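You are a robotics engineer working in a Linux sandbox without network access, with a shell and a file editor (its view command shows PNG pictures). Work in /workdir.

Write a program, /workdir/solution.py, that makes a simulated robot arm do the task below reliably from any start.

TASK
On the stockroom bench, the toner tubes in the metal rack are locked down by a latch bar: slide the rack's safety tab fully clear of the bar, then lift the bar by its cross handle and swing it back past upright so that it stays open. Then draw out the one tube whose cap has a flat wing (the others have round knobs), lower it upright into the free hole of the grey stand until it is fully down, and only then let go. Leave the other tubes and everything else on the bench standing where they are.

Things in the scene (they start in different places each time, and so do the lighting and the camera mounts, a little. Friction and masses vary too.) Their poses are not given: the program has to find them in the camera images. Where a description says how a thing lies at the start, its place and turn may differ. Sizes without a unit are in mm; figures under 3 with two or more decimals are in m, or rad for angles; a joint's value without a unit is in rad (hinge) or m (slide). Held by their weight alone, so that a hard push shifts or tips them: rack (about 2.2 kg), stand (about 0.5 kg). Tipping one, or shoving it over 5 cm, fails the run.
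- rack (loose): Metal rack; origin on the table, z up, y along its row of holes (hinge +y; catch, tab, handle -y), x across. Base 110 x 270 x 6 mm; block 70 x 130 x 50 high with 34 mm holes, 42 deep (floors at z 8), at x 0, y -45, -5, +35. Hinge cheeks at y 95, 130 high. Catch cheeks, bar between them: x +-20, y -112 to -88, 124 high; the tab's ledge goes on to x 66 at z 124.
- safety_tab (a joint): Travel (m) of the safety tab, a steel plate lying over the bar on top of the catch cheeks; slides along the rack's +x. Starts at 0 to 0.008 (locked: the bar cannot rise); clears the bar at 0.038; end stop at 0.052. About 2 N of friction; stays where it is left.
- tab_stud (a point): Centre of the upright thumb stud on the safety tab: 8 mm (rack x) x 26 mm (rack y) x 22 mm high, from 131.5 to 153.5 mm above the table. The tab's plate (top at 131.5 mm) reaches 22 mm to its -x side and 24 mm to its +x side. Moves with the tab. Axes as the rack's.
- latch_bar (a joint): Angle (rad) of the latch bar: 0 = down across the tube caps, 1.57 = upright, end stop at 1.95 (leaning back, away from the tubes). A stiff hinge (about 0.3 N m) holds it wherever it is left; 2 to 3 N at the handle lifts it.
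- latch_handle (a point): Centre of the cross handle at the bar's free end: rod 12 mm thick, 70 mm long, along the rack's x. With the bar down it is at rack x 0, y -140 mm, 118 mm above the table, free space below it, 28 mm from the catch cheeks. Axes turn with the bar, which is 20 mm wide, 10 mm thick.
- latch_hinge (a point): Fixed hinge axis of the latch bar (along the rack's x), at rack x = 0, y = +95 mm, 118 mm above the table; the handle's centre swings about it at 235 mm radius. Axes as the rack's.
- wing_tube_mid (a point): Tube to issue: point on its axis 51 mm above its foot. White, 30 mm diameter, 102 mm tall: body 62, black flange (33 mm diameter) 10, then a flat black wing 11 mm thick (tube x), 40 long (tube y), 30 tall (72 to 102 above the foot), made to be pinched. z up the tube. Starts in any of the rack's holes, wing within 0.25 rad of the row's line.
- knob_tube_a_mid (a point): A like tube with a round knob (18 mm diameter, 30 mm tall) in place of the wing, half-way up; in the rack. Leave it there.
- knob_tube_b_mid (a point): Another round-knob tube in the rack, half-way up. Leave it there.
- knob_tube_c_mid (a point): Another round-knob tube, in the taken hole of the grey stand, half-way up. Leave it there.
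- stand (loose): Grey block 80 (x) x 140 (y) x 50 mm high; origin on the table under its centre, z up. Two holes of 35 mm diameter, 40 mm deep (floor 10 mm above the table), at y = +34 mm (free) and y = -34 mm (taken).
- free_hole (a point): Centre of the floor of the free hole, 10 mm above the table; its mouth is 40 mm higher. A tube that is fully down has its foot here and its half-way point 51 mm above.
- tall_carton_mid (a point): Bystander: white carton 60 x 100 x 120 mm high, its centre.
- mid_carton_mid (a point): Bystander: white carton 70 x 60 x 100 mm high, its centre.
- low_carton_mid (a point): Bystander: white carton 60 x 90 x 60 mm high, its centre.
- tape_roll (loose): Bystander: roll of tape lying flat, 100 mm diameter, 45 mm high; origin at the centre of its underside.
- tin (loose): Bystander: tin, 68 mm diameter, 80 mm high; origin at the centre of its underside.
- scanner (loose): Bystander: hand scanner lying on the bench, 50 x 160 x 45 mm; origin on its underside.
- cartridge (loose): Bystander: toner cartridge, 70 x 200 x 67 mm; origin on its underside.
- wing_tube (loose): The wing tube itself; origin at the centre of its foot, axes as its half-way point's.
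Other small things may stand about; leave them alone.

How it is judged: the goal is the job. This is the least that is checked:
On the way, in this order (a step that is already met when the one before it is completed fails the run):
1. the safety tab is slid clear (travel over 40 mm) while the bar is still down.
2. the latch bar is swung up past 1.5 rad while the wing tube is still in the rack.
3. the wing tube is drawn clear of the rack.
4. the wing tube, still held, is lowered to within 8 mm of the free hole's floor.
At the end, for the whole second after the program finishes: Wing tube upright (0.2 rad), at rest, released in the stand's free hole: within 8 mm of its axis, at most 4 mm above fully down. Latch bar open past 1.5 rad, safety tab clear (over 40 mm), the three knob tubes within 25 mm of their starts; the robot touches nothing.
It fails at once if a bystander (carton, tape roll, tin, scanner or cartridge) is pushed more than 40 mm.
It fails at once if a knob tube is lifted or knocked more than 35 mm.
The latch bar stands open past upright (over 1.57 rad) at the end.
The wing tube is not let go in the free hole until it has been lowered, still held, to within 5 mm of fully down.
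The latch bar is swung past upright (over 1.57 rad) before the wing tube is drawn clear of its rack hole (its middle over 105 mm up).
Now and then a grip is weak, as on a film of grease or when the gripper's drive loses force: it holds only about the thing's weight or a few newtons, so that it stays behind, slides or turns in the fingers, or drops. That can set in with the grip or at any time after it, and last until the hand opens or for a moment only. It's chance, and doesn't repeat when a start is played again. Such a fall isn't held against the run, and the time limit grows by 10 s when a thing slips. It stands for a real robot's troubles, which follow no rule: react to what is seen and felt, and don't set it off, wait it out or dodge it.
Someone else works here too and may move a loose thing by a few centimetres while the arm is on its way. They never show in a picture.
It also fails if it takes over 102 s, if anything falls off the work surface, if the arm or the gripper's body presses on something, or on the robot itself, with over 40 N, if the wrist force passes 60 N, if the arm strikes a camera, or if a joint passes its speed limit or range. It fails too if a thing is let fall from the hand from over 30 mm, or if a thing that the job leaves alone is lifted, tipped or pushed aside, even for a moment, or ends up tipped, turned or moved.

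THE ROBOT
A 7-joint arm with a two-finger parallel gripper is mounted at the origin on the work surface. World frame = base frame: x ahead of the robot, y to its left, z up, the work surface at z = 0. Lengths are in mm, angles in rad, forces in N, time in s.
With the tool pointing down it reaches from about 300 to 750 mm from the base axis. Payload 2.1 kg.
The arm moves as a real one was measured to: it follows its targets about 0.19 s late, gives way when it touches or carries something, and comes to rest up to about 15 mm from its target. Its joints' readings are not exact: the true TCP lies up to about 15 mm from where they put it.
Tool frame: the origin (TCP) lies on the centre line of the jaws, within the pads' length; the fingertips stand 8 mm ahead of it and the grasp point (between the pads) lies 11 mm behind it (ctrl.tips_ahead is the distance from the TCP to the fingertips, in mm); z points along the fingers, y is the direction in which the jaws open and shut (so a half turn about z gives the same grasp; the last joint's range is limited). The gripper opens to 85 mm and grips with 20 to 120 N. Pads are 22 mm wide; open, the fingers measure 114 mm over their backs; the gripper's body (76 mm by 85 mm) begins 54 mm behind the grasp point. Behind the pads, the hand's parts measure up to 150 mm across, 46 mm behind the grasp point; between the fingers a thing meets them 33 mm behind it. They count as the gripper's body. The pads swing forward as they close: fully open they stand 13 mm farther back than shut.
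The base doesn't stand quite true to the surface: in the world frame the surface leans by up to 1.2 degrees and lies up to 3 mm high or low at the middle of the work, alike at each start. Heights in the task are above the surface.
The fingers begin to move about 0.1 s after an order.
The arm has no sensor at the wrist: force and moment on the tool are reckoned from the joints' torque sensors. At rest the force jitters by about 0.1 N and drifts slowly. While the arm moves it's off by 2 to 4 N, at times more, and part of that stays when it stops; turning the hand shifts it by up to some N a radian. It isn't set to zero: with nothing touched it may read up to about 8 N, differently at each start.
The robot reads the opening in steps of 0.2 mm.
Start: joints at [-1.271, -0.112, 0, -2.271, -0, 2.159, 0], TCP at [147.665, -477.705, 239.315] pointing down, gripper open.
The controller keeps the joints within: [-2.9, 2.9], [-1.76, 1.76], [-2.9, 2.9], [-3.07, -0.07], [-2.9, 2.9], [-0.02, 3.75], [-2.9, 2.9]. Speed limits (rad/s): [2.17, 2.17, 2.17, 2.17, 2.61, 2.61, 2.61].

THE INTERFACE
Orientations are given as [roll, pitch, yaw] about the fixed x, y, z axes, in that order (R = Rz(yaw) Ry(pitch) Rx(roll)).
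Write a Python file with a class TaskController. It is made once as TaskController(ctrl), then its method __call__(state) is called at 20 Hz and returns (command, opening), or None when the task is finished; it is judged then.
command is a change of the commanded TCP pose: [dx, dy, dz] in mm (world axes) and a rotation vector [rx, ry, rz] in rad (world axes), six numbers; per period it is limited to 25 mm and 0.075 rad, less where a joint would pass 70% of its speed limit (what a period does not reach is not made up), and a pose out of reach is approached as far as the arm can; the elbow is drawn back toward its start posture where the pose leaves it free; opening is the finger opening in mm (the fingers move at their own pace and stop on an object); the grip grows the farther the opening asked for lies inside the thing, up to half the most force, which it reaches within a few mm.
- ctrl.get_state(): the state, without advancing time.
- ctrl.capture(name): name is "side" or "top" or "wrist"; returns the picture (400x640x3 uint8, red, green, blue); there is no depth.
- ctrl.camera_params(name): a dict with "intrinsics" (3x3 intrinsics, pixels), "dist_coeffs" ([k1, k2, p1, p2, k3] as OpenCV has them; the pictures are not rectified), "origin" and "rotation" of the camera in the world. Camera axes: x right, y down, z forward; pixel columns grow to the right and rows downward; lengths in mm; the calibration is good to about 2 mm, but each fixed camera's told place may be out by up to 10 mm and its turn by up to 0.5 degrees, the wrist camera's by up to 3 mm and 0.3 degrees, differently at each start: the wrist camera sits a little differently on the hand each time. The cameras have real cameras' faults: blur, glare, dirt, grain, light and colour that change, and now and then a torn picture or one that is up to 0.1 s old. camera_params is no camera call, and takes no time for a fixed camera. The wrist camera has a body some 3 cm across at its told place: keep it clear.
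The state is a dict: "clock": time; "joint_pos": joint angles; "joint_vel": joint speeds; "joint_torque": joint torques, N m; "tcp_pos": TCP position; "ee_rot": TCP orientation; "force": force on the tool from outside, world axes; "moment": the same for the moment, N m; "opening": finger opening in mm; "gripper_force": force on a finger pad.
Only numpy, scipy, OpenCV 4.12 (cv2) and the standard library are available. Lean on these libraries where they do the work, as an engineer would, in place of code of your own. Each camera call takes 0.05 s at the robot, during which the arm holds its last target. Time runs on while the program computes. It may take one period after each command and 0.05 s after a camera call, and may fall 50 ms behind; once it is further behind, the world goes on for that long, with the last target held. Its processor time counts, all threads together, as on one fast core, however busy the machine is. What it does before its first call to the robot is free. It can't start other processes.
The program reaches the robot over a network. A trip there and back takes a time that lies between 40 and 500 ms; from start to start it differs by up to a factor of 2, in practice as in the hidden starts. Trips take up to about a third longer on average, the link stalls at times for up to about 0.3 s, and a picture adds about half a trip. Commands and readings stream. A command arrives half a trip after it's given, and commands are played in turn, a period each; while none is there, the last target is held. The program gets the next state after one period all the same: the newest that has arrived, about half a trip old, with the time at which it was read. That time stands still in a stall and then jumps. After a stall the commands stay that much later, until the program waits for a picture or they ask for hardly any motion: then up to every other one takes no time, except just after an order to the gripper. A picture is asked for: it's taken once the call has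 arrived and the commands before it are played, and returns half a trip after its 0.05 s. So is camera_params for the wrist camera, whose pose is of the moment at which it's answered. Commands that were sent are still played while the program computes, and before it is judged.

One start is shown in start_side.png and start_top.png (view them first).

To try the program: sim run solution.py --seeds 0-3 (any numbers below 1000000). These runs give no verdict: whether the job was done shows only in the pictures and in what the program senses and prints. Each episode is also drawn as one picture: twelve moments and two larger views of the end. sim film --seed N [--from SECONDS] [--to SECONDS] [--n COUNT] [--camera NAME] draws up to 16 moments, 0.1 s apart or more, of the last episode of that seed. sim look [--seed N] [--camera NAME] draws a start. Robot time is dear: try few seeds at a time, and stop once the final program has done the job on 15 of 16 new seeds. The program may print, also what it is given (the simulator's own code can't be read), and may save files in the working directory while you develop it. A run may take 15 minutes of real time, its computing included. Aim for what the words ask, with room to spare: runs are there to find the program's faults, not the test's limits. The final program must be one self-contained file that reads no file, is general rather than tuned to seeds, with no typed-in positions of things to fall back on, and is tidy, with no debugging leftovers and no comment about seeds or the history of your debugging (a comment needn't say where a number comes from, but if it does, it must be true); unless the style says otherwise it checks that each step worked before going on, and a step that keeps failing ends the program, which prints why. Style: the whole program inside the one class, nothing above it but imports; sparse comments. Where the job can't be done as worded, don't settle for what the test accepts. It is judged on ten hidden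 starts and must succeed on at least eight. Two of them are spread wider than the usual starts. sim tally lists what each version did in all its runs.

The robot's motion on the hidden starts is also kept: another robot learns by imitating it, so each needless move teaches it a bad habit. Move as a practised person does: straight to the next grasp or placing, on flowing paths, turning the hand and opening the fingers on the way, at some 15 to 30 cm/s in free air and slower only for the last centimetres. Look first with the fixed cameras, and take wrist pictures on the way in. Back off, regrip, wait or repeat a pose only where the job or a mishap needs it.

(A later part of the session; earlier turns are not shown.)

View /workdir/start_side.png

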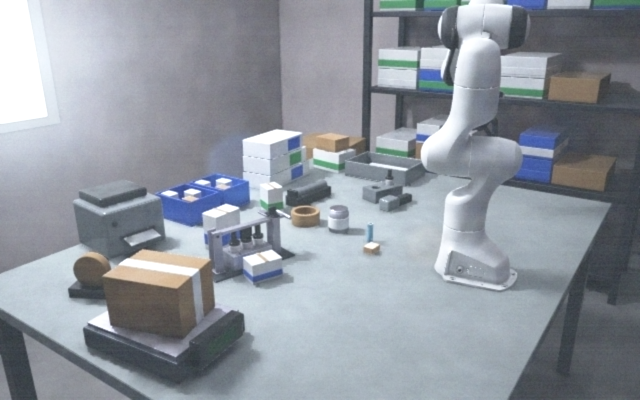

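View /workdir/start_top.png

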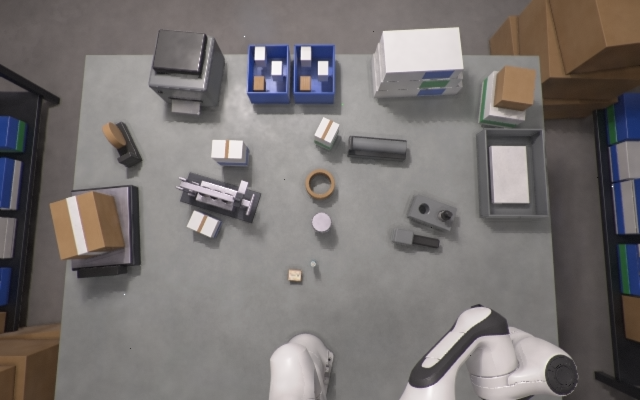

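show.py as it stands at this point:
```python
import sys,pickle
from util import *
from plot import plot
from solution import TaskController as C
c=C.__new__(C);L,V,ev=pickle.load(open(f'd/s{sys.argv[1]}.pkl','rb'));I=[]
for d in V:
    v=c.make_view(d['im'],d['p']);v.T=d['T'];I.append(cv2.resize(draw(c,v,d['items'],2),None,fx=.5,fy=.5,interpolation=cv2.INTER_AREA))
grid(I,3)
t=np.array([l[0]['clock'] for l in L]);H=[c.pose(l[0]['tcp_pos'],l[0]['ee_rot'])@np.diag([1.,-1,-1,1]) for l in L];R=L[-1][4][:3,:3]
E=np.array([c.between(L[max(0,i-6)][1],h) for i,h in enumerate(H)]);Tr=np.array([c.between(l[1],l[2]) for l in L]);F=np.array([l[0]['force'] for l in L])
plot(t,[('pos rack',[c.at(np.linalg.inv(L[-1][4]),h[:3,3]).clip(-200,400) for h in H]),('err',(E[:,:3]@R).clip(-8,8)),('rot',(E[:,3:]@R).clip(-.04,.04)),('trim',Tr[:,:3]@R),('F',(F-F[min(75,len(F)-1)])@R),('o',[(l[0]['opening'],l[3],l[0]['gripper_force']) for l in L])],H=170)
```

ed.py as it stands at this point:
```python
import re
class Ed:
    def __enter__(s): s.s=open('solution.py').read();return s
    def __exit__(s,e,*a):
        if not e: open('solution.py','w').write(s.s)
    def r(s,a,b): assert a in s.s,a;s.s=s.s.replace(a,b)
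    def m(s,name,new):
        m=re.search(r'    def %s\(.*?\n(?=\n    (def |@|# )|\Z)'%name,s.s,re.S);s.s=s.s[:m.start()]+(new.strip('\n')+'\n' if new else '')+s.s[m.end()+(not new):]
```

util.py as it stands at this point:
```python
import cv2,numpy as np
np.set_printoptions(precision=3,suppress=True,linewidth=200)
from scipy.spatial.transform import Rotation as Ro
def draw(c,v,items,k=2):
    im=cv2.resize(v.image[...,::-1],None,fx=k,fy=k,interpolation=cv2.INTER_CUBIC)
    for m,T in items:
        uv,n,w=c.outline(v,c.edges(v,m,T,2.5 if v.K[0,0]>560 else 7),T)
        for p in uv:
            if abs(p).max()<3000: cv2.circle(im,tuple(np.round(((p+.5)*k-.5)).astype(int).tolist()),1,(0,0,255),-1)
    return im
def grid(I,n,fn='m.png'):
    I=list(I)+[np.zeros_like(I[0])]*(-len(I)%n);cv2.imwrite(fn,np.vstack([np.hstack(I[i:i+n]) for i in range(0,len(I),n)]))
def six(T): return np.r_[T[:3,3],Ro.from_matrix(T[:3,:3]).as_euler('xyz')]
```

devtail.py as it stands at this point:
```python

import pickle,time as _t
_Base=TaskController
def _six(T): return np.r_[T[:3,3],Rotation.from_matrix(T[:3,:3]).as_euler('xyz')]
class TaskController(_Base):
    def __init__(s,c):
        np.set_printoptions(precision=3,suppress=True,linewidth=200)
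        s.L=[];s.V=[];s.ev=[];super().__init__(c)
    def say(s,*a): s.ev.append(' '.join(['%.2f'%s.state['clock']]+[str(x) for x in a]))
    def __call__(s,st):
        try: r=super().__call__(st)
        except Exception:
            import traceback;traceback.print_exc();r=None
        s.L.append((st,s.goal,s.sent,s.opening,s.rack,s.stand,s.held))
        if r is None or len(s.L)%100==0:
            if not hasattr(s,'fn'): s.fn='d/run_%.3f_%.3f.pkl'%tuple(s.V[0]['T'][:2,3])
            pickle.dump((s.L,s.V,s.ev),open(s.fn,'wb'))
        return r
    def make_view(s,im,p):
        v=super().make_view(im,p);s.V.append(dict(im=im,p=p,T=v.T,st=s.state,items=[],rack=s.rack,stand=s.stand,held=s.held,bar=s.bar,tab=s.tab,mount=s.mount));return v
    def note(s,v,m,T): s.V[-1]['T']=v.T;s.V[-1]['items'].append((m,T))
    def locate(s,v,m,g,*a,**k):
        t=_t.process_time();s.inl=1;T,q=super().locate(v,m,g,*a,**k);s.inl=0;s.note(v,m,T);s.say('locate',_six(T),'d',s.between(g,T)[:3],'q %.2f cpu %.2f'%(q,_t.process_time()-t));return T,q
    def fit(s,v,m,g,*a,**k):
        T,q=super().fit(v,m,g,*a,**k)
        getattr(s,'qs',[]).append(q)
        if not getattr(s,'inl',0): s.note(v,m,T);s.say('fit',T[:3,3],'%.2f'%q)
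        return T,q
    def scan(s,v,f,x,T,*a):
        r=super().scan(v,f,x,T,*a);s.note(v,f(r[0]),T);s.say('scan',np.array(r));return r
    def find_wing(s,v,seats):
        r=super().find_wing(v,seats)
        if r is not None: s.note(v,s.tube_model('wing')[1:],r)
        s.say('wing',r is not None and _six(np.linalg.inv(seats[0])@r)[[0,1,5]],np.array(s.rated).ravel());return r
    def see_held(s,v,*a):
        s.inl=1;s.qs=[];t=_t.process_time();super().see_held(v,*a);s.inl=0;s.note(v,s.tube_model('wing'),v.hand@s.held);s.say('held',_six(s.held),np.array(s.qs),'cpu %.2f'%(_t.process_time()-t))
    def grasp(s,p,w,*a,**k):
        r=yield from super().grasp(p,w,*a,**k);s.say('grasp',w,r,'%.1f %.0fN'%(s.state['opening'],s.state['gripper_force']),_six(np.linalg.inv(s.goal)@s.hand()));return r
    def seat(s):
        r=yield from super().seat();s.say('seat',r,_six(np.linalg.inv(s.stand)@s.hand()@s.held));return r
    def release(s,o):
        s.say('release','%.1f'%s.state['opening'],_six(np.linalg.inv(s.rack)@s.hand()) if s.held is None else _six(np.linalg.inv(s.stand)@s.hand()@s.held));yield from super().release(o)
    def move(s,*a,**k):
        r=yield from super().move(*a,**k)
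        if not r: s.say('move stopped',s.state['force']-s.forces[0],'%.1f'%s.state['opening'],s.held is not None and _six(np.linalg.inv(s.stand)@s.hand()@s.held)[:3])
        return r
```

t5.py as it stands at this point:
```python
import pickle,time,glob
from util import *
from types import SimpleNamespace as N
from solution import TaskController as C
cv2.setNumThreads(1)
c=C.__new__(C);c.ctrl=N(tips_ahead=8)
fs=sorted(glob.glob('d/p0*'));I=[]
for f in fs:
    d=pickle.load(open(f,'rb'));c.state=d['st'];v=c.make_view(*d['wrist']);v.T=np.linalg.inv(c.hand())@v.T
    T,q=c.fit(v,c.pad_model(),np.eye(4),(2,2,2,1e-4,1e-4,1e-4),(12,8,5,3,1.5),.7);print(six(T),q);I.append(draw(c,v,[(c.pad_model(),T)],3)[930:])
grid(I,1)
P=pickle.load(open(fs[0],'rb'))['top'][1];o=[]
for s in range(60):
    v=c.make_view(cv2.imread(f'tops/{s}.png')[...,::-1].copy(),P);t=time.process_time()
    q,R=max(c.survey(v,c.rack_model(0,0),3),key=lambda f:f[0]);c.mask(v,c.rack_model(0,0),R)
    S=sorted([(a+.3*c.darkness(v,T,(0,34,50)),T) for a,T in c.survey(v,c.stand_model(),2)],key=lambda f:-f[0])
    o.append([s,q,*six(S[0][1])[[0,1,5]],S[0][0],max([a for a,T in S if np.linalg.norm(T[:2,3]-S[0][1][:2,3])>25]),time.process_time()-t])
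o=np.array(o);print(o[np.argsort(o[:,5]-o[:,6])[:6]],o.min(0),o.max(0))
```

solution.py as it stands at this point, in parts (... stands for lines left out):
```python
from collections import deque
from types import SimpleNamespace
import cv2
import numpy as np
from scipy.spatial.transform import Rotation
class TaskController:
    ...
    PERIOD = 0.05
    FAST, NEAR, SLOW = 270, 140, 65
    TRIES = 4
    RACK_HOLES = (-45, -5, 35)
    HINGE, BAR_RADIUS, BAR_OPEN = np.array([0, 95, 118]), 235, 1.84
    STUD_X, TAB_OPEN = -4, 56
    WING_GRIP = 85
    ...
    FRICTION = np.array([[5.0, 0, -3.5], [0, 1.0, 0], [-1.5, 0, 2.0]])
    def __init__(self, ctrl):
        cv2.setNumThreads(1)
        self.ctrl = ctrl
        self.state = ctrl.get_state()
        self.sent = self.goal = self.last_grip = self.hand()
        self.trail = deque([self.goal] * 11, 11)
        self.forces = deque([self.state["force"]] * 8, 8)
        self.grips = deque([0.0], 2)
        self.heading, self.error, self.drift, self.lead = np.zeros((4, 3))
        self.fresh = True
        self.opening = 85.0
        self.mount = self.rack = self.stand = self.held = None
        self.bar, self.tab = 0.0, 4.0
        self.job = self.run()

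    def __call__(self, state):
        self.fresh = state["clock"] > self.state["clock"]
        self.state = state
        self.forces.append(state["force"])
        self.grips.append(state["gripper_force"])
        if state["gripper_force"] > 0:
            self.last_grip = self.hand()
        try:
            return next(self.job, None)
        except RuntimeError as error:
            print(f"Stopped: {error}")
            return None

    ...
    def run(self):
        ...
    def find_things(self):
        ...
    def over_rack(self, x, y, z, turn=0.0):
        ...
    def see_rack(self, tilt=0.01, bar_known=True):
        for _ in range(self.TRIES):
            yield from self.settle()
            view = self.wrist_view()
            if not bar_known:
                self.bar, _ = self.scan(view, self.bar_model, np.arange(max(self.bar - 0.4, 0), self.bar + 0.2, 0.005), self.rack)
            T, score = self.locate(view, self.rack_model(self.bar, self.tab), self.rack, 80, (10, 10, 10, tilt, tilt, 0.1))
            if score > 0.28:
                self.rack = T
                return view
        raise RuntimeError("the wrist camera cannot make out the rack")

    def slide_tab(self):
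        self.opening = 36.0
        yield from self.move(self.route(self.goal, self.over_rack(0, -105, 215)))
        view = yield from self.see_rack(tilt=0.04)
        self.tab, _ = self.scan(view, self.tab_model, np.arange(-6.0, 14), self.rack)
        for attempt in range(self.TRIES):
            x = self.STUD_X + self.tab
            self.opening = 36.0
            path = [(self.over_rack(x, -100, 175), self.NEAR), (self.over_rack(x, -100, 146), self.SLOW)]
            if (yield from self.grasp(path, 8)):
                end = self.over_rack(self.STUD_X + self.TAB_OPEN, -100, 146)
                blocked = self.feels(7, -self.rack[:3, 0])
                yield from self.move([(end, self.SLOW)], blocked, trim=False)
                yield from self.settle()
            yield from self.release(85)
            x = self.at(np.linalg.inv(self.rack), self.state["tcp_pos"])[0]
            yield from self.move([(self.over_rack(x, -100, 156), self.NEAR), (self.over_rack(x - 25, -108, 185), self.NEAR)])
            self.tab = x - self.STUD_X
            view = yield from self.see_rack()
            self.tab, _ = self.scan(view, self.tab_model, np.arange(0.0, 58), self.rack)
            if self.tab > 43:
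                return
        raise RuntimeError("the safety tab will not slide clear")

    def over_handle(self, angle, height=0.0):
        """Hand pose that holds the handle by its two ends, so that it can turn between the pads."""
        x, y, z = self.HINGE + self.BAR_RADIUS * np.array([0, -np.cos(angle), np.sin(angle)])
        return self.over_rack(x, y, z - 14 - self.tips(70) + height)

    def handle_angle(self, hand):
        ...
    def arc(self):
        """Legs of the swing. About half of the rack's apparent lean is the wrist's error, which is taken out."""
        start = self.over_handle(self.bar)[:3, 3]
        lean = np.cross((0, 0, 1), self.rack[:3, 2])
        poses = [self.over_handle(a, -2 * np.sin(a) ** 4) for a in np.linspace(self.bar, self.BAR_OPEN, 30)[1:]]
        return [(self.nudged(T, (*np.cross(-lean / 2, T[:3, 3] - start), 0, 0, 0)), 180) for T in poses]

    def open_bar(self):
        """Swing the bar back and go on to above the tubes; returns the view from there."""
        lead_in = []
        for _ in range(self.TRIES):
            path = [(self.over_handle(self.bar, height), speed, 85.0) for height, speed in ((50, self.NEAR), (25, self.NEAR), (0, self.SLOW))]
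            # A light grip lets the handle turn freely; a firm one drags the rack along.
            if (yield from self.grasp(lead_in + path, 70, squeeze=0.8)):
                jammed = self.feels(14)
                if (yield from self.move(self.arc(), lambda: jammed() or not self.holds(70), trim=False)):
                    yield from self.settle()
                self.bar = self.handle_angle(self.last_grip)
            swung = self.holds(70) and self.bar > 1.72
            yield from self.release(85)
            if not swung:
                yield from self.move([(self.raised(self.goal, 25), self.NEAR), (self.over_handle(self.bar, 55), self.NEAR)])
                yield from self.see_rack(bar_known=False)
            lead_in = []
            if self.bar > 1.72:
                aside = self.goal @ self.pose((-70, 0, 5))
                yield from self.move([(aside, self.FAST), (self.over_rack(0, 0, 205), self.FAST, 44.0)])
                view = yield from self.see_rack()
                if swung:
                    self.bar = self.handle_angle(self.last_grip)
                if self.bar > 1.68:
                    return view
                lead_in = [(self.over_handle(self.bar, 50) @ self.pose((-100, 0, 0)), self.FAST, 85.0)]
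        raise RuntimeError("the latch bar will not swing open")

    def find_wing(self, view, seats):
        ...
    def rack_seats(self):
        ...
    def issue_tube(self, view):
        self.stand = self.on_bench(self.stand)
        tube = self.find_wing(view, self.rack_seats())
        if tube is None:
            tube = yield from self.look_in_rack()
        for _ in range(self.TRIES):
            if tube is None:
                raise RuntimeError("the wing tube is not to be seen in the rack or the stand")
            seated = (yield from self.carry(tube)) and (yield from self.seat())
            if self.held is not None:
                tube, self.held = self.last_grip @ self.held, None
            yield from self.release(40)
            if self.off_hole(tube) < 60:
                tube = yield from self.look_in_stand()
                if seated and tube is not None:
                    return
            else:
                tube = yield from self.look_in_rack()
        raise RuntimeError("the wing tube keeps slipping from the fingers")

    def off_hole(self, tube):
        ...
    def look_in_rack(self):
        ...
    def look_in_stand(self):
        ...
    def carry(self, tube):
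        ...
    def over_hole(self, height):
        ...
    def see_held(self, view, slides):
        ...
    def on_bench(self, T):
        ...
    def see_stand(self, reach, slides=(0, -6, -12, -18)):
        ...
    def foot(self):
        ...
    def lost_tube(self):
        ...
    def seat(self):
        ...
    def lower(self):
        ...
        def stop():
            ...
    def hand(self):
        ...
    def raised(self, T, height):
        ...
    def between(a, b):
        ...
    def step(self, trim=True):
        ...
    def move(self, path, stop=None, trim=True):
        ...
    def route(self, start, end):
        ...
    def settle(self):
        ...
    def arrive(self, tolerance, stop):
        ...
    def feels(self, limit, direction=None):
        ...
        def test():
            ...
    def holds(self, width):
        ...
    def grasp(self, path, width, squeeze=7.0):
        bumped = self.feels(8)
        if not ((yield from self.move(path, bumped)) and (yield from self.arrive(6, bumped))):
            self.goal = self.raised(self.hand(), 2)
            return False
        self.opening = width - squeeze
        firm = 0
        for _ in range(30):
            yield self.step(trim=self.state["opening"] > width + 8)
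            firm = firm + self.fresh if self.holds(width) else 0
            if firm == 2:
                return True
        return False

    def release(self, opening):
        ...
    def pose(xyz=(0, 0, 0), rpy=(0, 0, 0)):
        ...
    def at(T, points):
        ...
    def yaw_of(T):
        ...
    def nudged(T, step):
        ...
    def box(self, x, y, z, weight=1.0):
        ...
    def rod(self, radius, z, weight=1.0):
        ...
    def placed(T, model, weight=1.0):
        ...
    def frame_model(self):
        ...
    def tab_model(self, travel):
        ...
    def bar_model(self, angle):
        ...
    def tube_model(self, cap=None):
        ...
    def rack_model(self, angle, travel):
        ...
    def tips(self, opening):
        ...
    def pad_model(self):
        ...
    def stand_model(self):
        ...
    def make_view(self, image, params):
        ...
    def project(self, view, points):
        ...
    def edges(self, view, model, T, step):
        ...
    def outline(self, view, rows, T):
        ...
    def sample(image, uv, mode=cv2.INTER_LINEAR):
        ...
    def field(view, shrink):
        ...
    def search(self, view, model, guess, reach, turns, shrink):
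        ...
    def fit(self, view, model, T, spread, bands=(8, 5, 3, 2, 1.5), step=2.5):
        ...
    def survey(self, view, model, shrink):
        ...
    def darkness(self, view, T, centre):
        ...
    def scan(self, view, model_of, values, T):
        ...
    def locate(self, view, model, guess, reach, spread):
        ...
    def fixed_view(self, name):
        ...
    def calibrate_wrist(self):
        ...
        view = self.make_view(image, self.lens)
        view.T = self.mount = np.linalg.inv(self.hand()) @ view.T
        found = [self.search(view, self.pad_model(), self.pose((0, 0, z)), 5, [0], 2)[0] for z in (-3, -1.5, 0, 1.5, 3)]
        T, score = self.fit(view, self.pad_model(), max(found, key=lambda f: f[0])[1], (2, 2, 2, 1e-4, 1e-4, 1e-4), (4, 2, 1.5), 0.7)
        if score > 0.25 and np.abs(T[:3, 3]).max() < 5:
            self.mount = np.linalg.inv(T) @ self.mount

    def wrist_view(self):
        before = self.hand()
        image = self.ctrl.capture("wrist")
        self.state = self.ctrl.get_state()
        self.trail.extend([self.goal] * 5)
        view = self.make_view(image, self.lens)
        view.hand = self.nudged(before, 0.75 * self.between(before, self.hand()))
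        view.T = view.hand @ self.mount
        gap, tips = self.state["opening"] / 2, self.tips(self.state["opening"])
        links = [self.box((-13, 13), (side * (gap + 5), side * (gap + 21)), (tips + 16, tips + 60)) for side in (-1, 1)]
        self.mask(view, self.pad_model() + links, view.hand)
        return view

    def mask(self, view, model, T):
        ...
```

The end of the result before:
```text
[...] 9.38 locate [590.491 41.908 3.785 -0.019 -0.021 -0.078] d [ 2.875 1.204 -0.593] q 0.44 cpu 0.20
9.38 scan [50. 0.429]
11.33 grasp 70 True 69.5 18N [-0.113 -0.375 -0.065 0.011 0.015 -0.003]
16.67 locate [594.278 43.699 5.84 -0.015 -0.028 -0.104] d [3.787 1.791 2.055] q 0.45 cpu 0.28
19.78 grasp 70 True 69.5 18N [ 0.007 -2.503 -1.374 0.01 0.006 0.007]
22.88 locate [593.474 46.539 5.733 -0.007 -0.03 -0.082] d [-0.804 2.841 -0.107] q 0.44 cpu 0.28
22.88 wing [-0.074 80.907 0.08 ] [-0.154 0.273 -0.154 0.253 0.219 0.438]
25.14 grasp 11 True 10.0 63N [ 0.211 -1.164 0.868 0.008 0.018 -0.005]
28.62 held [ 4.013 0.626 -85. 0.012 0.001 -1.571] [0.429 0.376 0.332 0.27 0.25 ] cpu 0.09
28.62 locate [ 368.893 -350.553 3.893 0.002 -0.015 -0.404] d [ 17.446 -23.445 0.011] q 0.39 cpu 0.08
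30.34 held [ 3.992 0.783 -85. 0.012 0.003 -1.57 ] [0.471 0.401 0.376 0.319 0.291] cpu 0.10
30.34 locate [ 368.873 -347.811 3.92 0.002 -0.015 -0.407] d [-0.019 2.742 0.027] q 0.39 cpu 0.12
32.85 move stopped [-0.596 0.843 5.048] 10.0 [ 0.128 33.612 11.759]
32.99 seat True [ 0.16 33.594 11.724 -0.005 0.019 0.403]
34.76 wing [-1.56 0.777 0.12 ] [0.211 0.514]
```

```bash
cd /workdir; python3 -c "
import pickle;print('\n'.join(pickle.load(open('d/s17.pkl','rb'))[2][6:14]))"; python3 show.py 17; sim film --seed 17 --from 11.5 --to 21.4 --n 12 --camera wrist
```

View /workdir/m2.png

View /workdir/pics/part_3_17.png

```text
9.38 scan [50.     0.429]
11.33 grasp 70 True 69.5 18N [-0.113 -0.375 -0.065  0.011  0.015 -0.003]
14.43 release 69.5 [ -0.923 159.484 337.318  -0.013  -0.017   1.582]
16.67 locate [594.278  43.699   5.84   -0.015  -0.028  -0.104] d [3.787 1.791 2.055] q 0.45 cpu 0.28
19.78 grasp 70 True 69.5 18N [ 0.007 -2.503 -1.374  0.01   0.006  0.007]
20.73 release 69.5 [ -3.055 153.757 330.829   0.     -0.      1.588]
22.88 locate [593.474  46.539   5.733  -0.007  -0.03   -0.082] d [-0.804  2.841 -0.107] q 0.44 cpu 0.28
22.88 wing [-0.074 80.907  0.08 ] [-0.154  0.273 -0.154  0.253  0.219  0.438]
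picture: /workdir/pics/part_3_17.png
```

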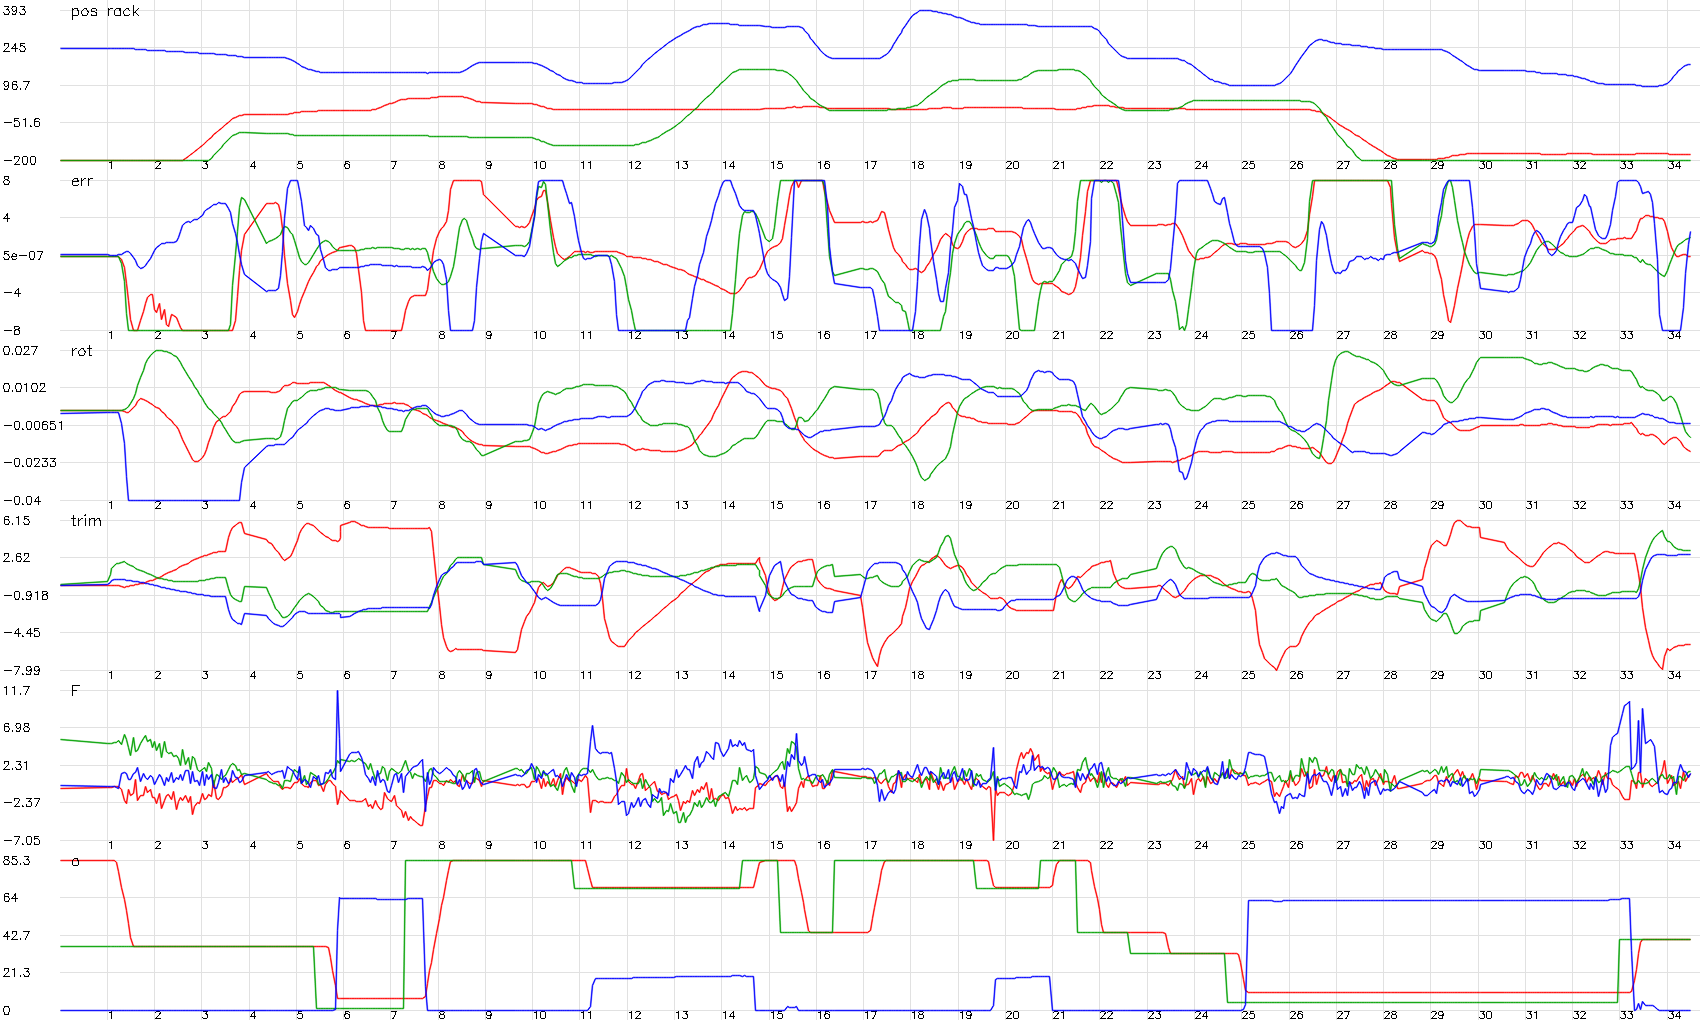

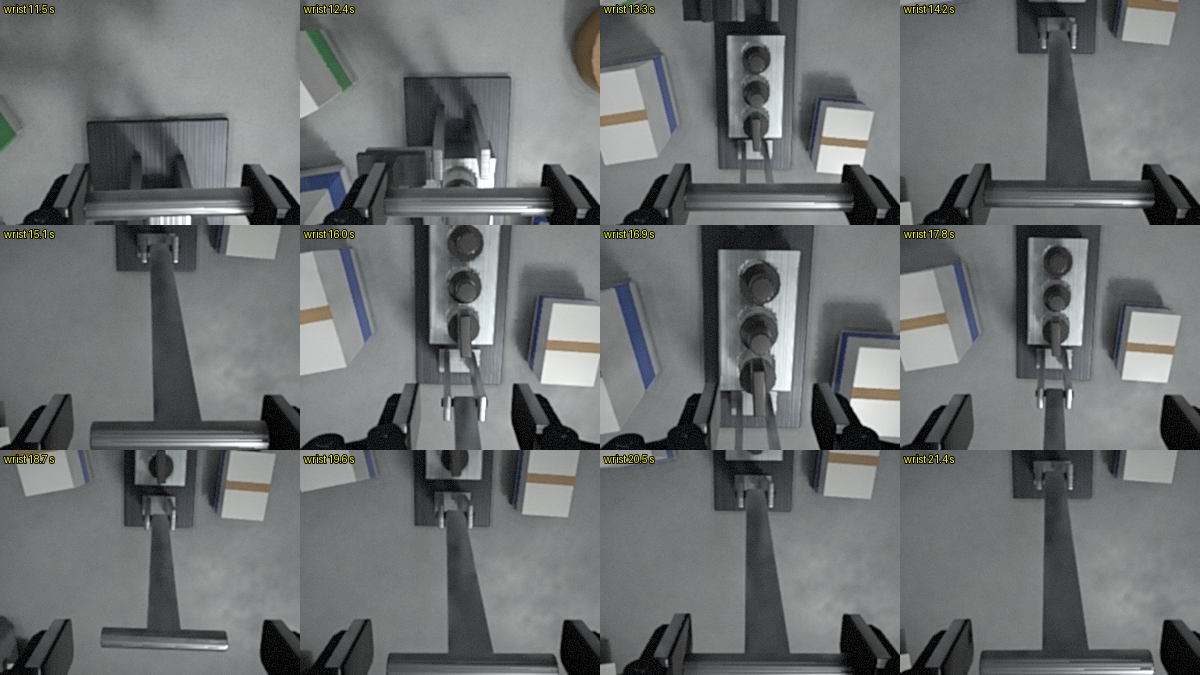

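```bash
cd /workdir; python3 - <<'E'
from ed import Ed
with Ed() as e:
    e.r("-4, 56","-7, 52");e.r("np.arange(-6.0, 14)","np.arange(-2.0, 12)");e.r("self.tab > 43","self.tab > 44")
    e.r("self.scan(view, self.tab_model, np.arange(0.0, 58), self.rack)","self.scan(view, self.tab_model, np.arange(0.0, 56), self.rack)")
    e.r('''        if state["gripper_force"] > 0:''','''        if state["gripper_force"] > 0 and self.gripping:''')
    e.r("        self.fresh = True\n","        self.fresh, self.gripping = True, False\n")
    e.r("self.bar, self.tab = 0.0, 4.0","self.bar, self.tab, self.pitch = 0.0, 4.0, 0.0")
    e.r("        self.opening = width - squeeze\n","        self.opening, self.gripping = width - squeeze, True\n")
    e.m('release','''
    def relax(self):
        """Aim at where the hand is, so that the arm stops pressing."""
        self.goal = self.nudged(self.goal, (*(self.state["tcp_pos"] - self.goal[:3, 3]), 0, 0, 0))
        self.trail.extend([self.goal] * self.trail.maxlen)
        self.heading, self.error, self.drift = np.zeros((3, 3))
        self.lead = 0.7 * (self.sent - self.goal)[:3, 3]

    def release(self, opening):
        self.relax()
        free = min(self.state["opening"] + 8, opening - 2)
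        self.opening, self.gripping = float(opening), False
        for _ in range(40):
            yield self.step(trim=False)
            if self.state["opening"] > free:
                return
        raise RuntimeError("the gripper will not open")
''')
    e.r("            self.goal = self.raised(self.hand(), 2)\n","")
    e.m('over_handle','''
    def over_handle(self, angle, height=0.0, pitch=None):
        """Hand pose that holds the handle by its two ends, so that it can turn between the pads."""
        centre = self.HINGE + self.BAR_RADIUS * np.array([0, -np.cos(angle), np.sin(angle)])
        pitch = (self.pitch if pitch is None else pitch) * min(angle / 1.5, 1)
        return self.raised(self.over_rack(*centre) @ self.pose(rpy=(0, -pitch, 0)), height - 14 - self.tips(70))

    def stretch(self, hand):
        """Distance from the arm's shoulder to its wrist; about 720 when the elbow is straight."""
        x, y, z = self.at(hand, (0, 0, 272))
        return np.hypot(np.hypot(x, y) - 88, z - 333)

    def swing_pitch(self):
        """How far the hand must trail behind the handle to keep the top of the swing in easy reach."""
        return min(np.arange(0, 0.81, 0.05),
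                   key=lambda pitch: 40 * pitch + max(670, *(self.stretch(self.over_handle(a, 20, pitch)) for a in (1, 1.4, 1.85))))
''')
    e.r('''        lead_in = []
        for _ in range''','''        self.pitch, lead_in = self.swing_pitch(), []
        for _ in range''')
    e.r('''                aside = self.goal @ self.pose((-70, 0, 5))
                yield from self.move([(aside, self.FAST), (self.over_rack(0, 0, 205), self.FAST, 44.0)])
''','''                off = [(self.raised(self.goal, 20), self.NEAR)] if swung else []
                yield from self.move(off + [(self.over_rack(0, 75, 350), self.FAST), (self.over_rack(0, 0, 205), self.FAST, 44.0)])
''')
    e.r("lead_in = [(self.over_handle(self.bar, 50) @ self.pose((-100, 0, 0)), self.FAST, 85.0)]","lead_in = [(self.over_rack(0, 20, 370), self.FAST, 85.0)]")
    e.r('''            if self.off_hole(tube) < 60:
                tube = yield from self.look_in_stand()
                if seated and tube is not None:
                    return
            else:
                tube = yield from self.look_in_rack()
''','''            if self.off_hole(tube) < 20:
                tube = yield from self.look_in_stand()
                if seated and tube is not None:
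                    return
            elif min(np.linalg.norm((tube - seat)[:2, 3]) for seat in self.rack_seats()) < 20:
                tube = yield from self.look_in_rack()
            else:
                raise RuntimeError("the wing tube fell from the fingers on the way")
''')
    e.r('''            yield from self.settle()
            view = self.wrist_view()
''','''            view = yield from self.look()
''')
    e.r('''            yield from self.settle()
            tube = self.find_wing(self.wrist_view(), [''','''            tube = self.find_wing((yield from self.look()), [''')
    e.r('''    def wrist_view(self):''','''    def look(self):
        """A wrist picture in free air. A hand that rests far from its target has lost commands at a limit."""
        yield from self.settle()
        view = self.wrist_view()
        miss = self.between(self.hand(), self.sent)
        if np.linalg.norm(miss[:3]) > 20 or np.linalg.norm(miss[3:]) > 0.1:
            self.sent = self.goal = self.hand()
            self.relax()
        return view

    def wrist_view(self):''')
s=open('devtail.py').read()
s=s.replace("    def seat(s):","""    def wrist_view(s):
        v=super().wrist_view();m=s.between(s.hand(),s.sent);m=np.linalg.norm(m.reshape(2,3),axis=1)
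        if m[0]>14 or m[1]>.06: s.say('MISS',m)
        return v
    def swing_pitch(s):
        r=super().swing_pitch();s.say('pitch',r,s.stretch(s.over_handle(1.85,0,r)));return r
    def seat(s):""")
open('devtail.py','w').write(s)
E
for s in $(seq 60 179); do f=$(sim look --seed $s --camera top | awk '{print $2}'); mv $f tops/$s.png; done
cat > t5.py <<'E'
import pickle,time,glob
from util import *
from solution import TaskController as C
c=C.__new__(C);P=pickle.load(open(sorted(glob.glob('d/p0*'))[0],'rb'))['top'][1];o=[]
for s in range(180):
    v=c.make_view(cv2.imread(f'tops/{s}.png')[...,::-1].copy(),P)
    q,R=max(c.survey(v,c.rack_model(0,0),3),key=lambda f:f[0]);c.mask(v,c.rack_model(0,0),R)
    S=sorted([(a+.3*c.darkness(v,T,(0,34,50)),T) for a,T in c.survey(v,c.stand_model(),2)],key=lambda f:-f[0])
    o.append([s,q,*six(R)[[0,1,5]],np.hypot(*c.at(R,(0,160,0))[:2]),*six(S[0][1])[[0,1,5]],S[0][0],max([a for a,T in S if np.linalg.norm(T[:2,3]-S[0][1][:2,3])>25])])
o=np.array(o);print(o[np.argsort(o[:,9]-o[:,10])[:5]],o[np.argsort(o[:,9])[:4]],o[np.argsort(o[:,1])[:3]],o[np.argsort(-o[:,5])[:5]],o.min(0),o.max(0),sep='\n')
E
OMP_NUM_THREADS=1 python3 t5.py
```

```text
[[ 123.       0.448  650.382  196.146   -0.25   774.193  609.471 -227.352    0.25     0.638    0.542]
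 [  76.       0.448  670.764  158.817    0.15   720.362  347.691 -351.22     0.3      0.663    0.552]
 [  92.       0.427  592.617  155.431   -0.15   691.717  595.786 -213.682   -0.       0.684    0.565]
 [ 162.       0.46   585.777  121.443    0.15   627.612  469.954 -214.896   -0.25     0.669    0.542]
 [ 159.       0.485  568.854  243.695   -0.15   716.165  569.175 -339.175   -0.35     0.734    0.605]]
[[  39.       0.464  541.64   172.406   -0.15   655.094  396.59  -302.439    0.25     0.551    0.388]
 [ 120.       0.503  545.121  135.       0.1    605.435  416.61  -211.533    0.3      0.607    0.456]
 [ 134.       0.467  650.382   97.64     0.2    668.883  453.402 -271.559    0.15     0.638    0.383]
 [ 123.       0.448  650.382  196.146   -0.25   774.193  609.471 -227.352    0.25     0.638    0.542]]
[[ 105.       0.318  626.617  179.168   -0.05   719.468  547.886 -217.114    0.05     0.766    0.406]
 [ 140.       0.346  657.144  175.764   -0.2    765.005  499.871 -204.958   -0.3      0.735    0.588]
 [ 158.       0.39   548.304  346.778    0.05   740.644  393.342 -178.29     0.25     0.725    0.371]]
[[  18.       0.494  619.809  243.668   -0.35   781.277  449.893 -214.896    0.05     0.773    0.543]
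 [  12.       0.519  623.106  254.729   -0.25   779.14   551.305 -241.067   -0.2      0.801    0.422]
 [ 123.       0.448  650.382  196.146   -0.25   774.193  609.471 -227.352    0.25     0.638    0.542]
 [  27.       0.475  605.257  290.102   -0.15   772.548  597.789 -360.644   -0.1      0.756    0.563]
 [ 175.       0.492  576.778  296.992   -0.3    769.294  544.255 -378.564   -0.25     0.735    0.562]]
[   0.       0.318  400.      43.281   -0.4    487.065  347.691 -428.582   -0.5      0.551    0.177]
[ 179.       0.564  687.642  368.88     0.35   781.277  674.548 -135.       0.4      0.877    0.622]
```

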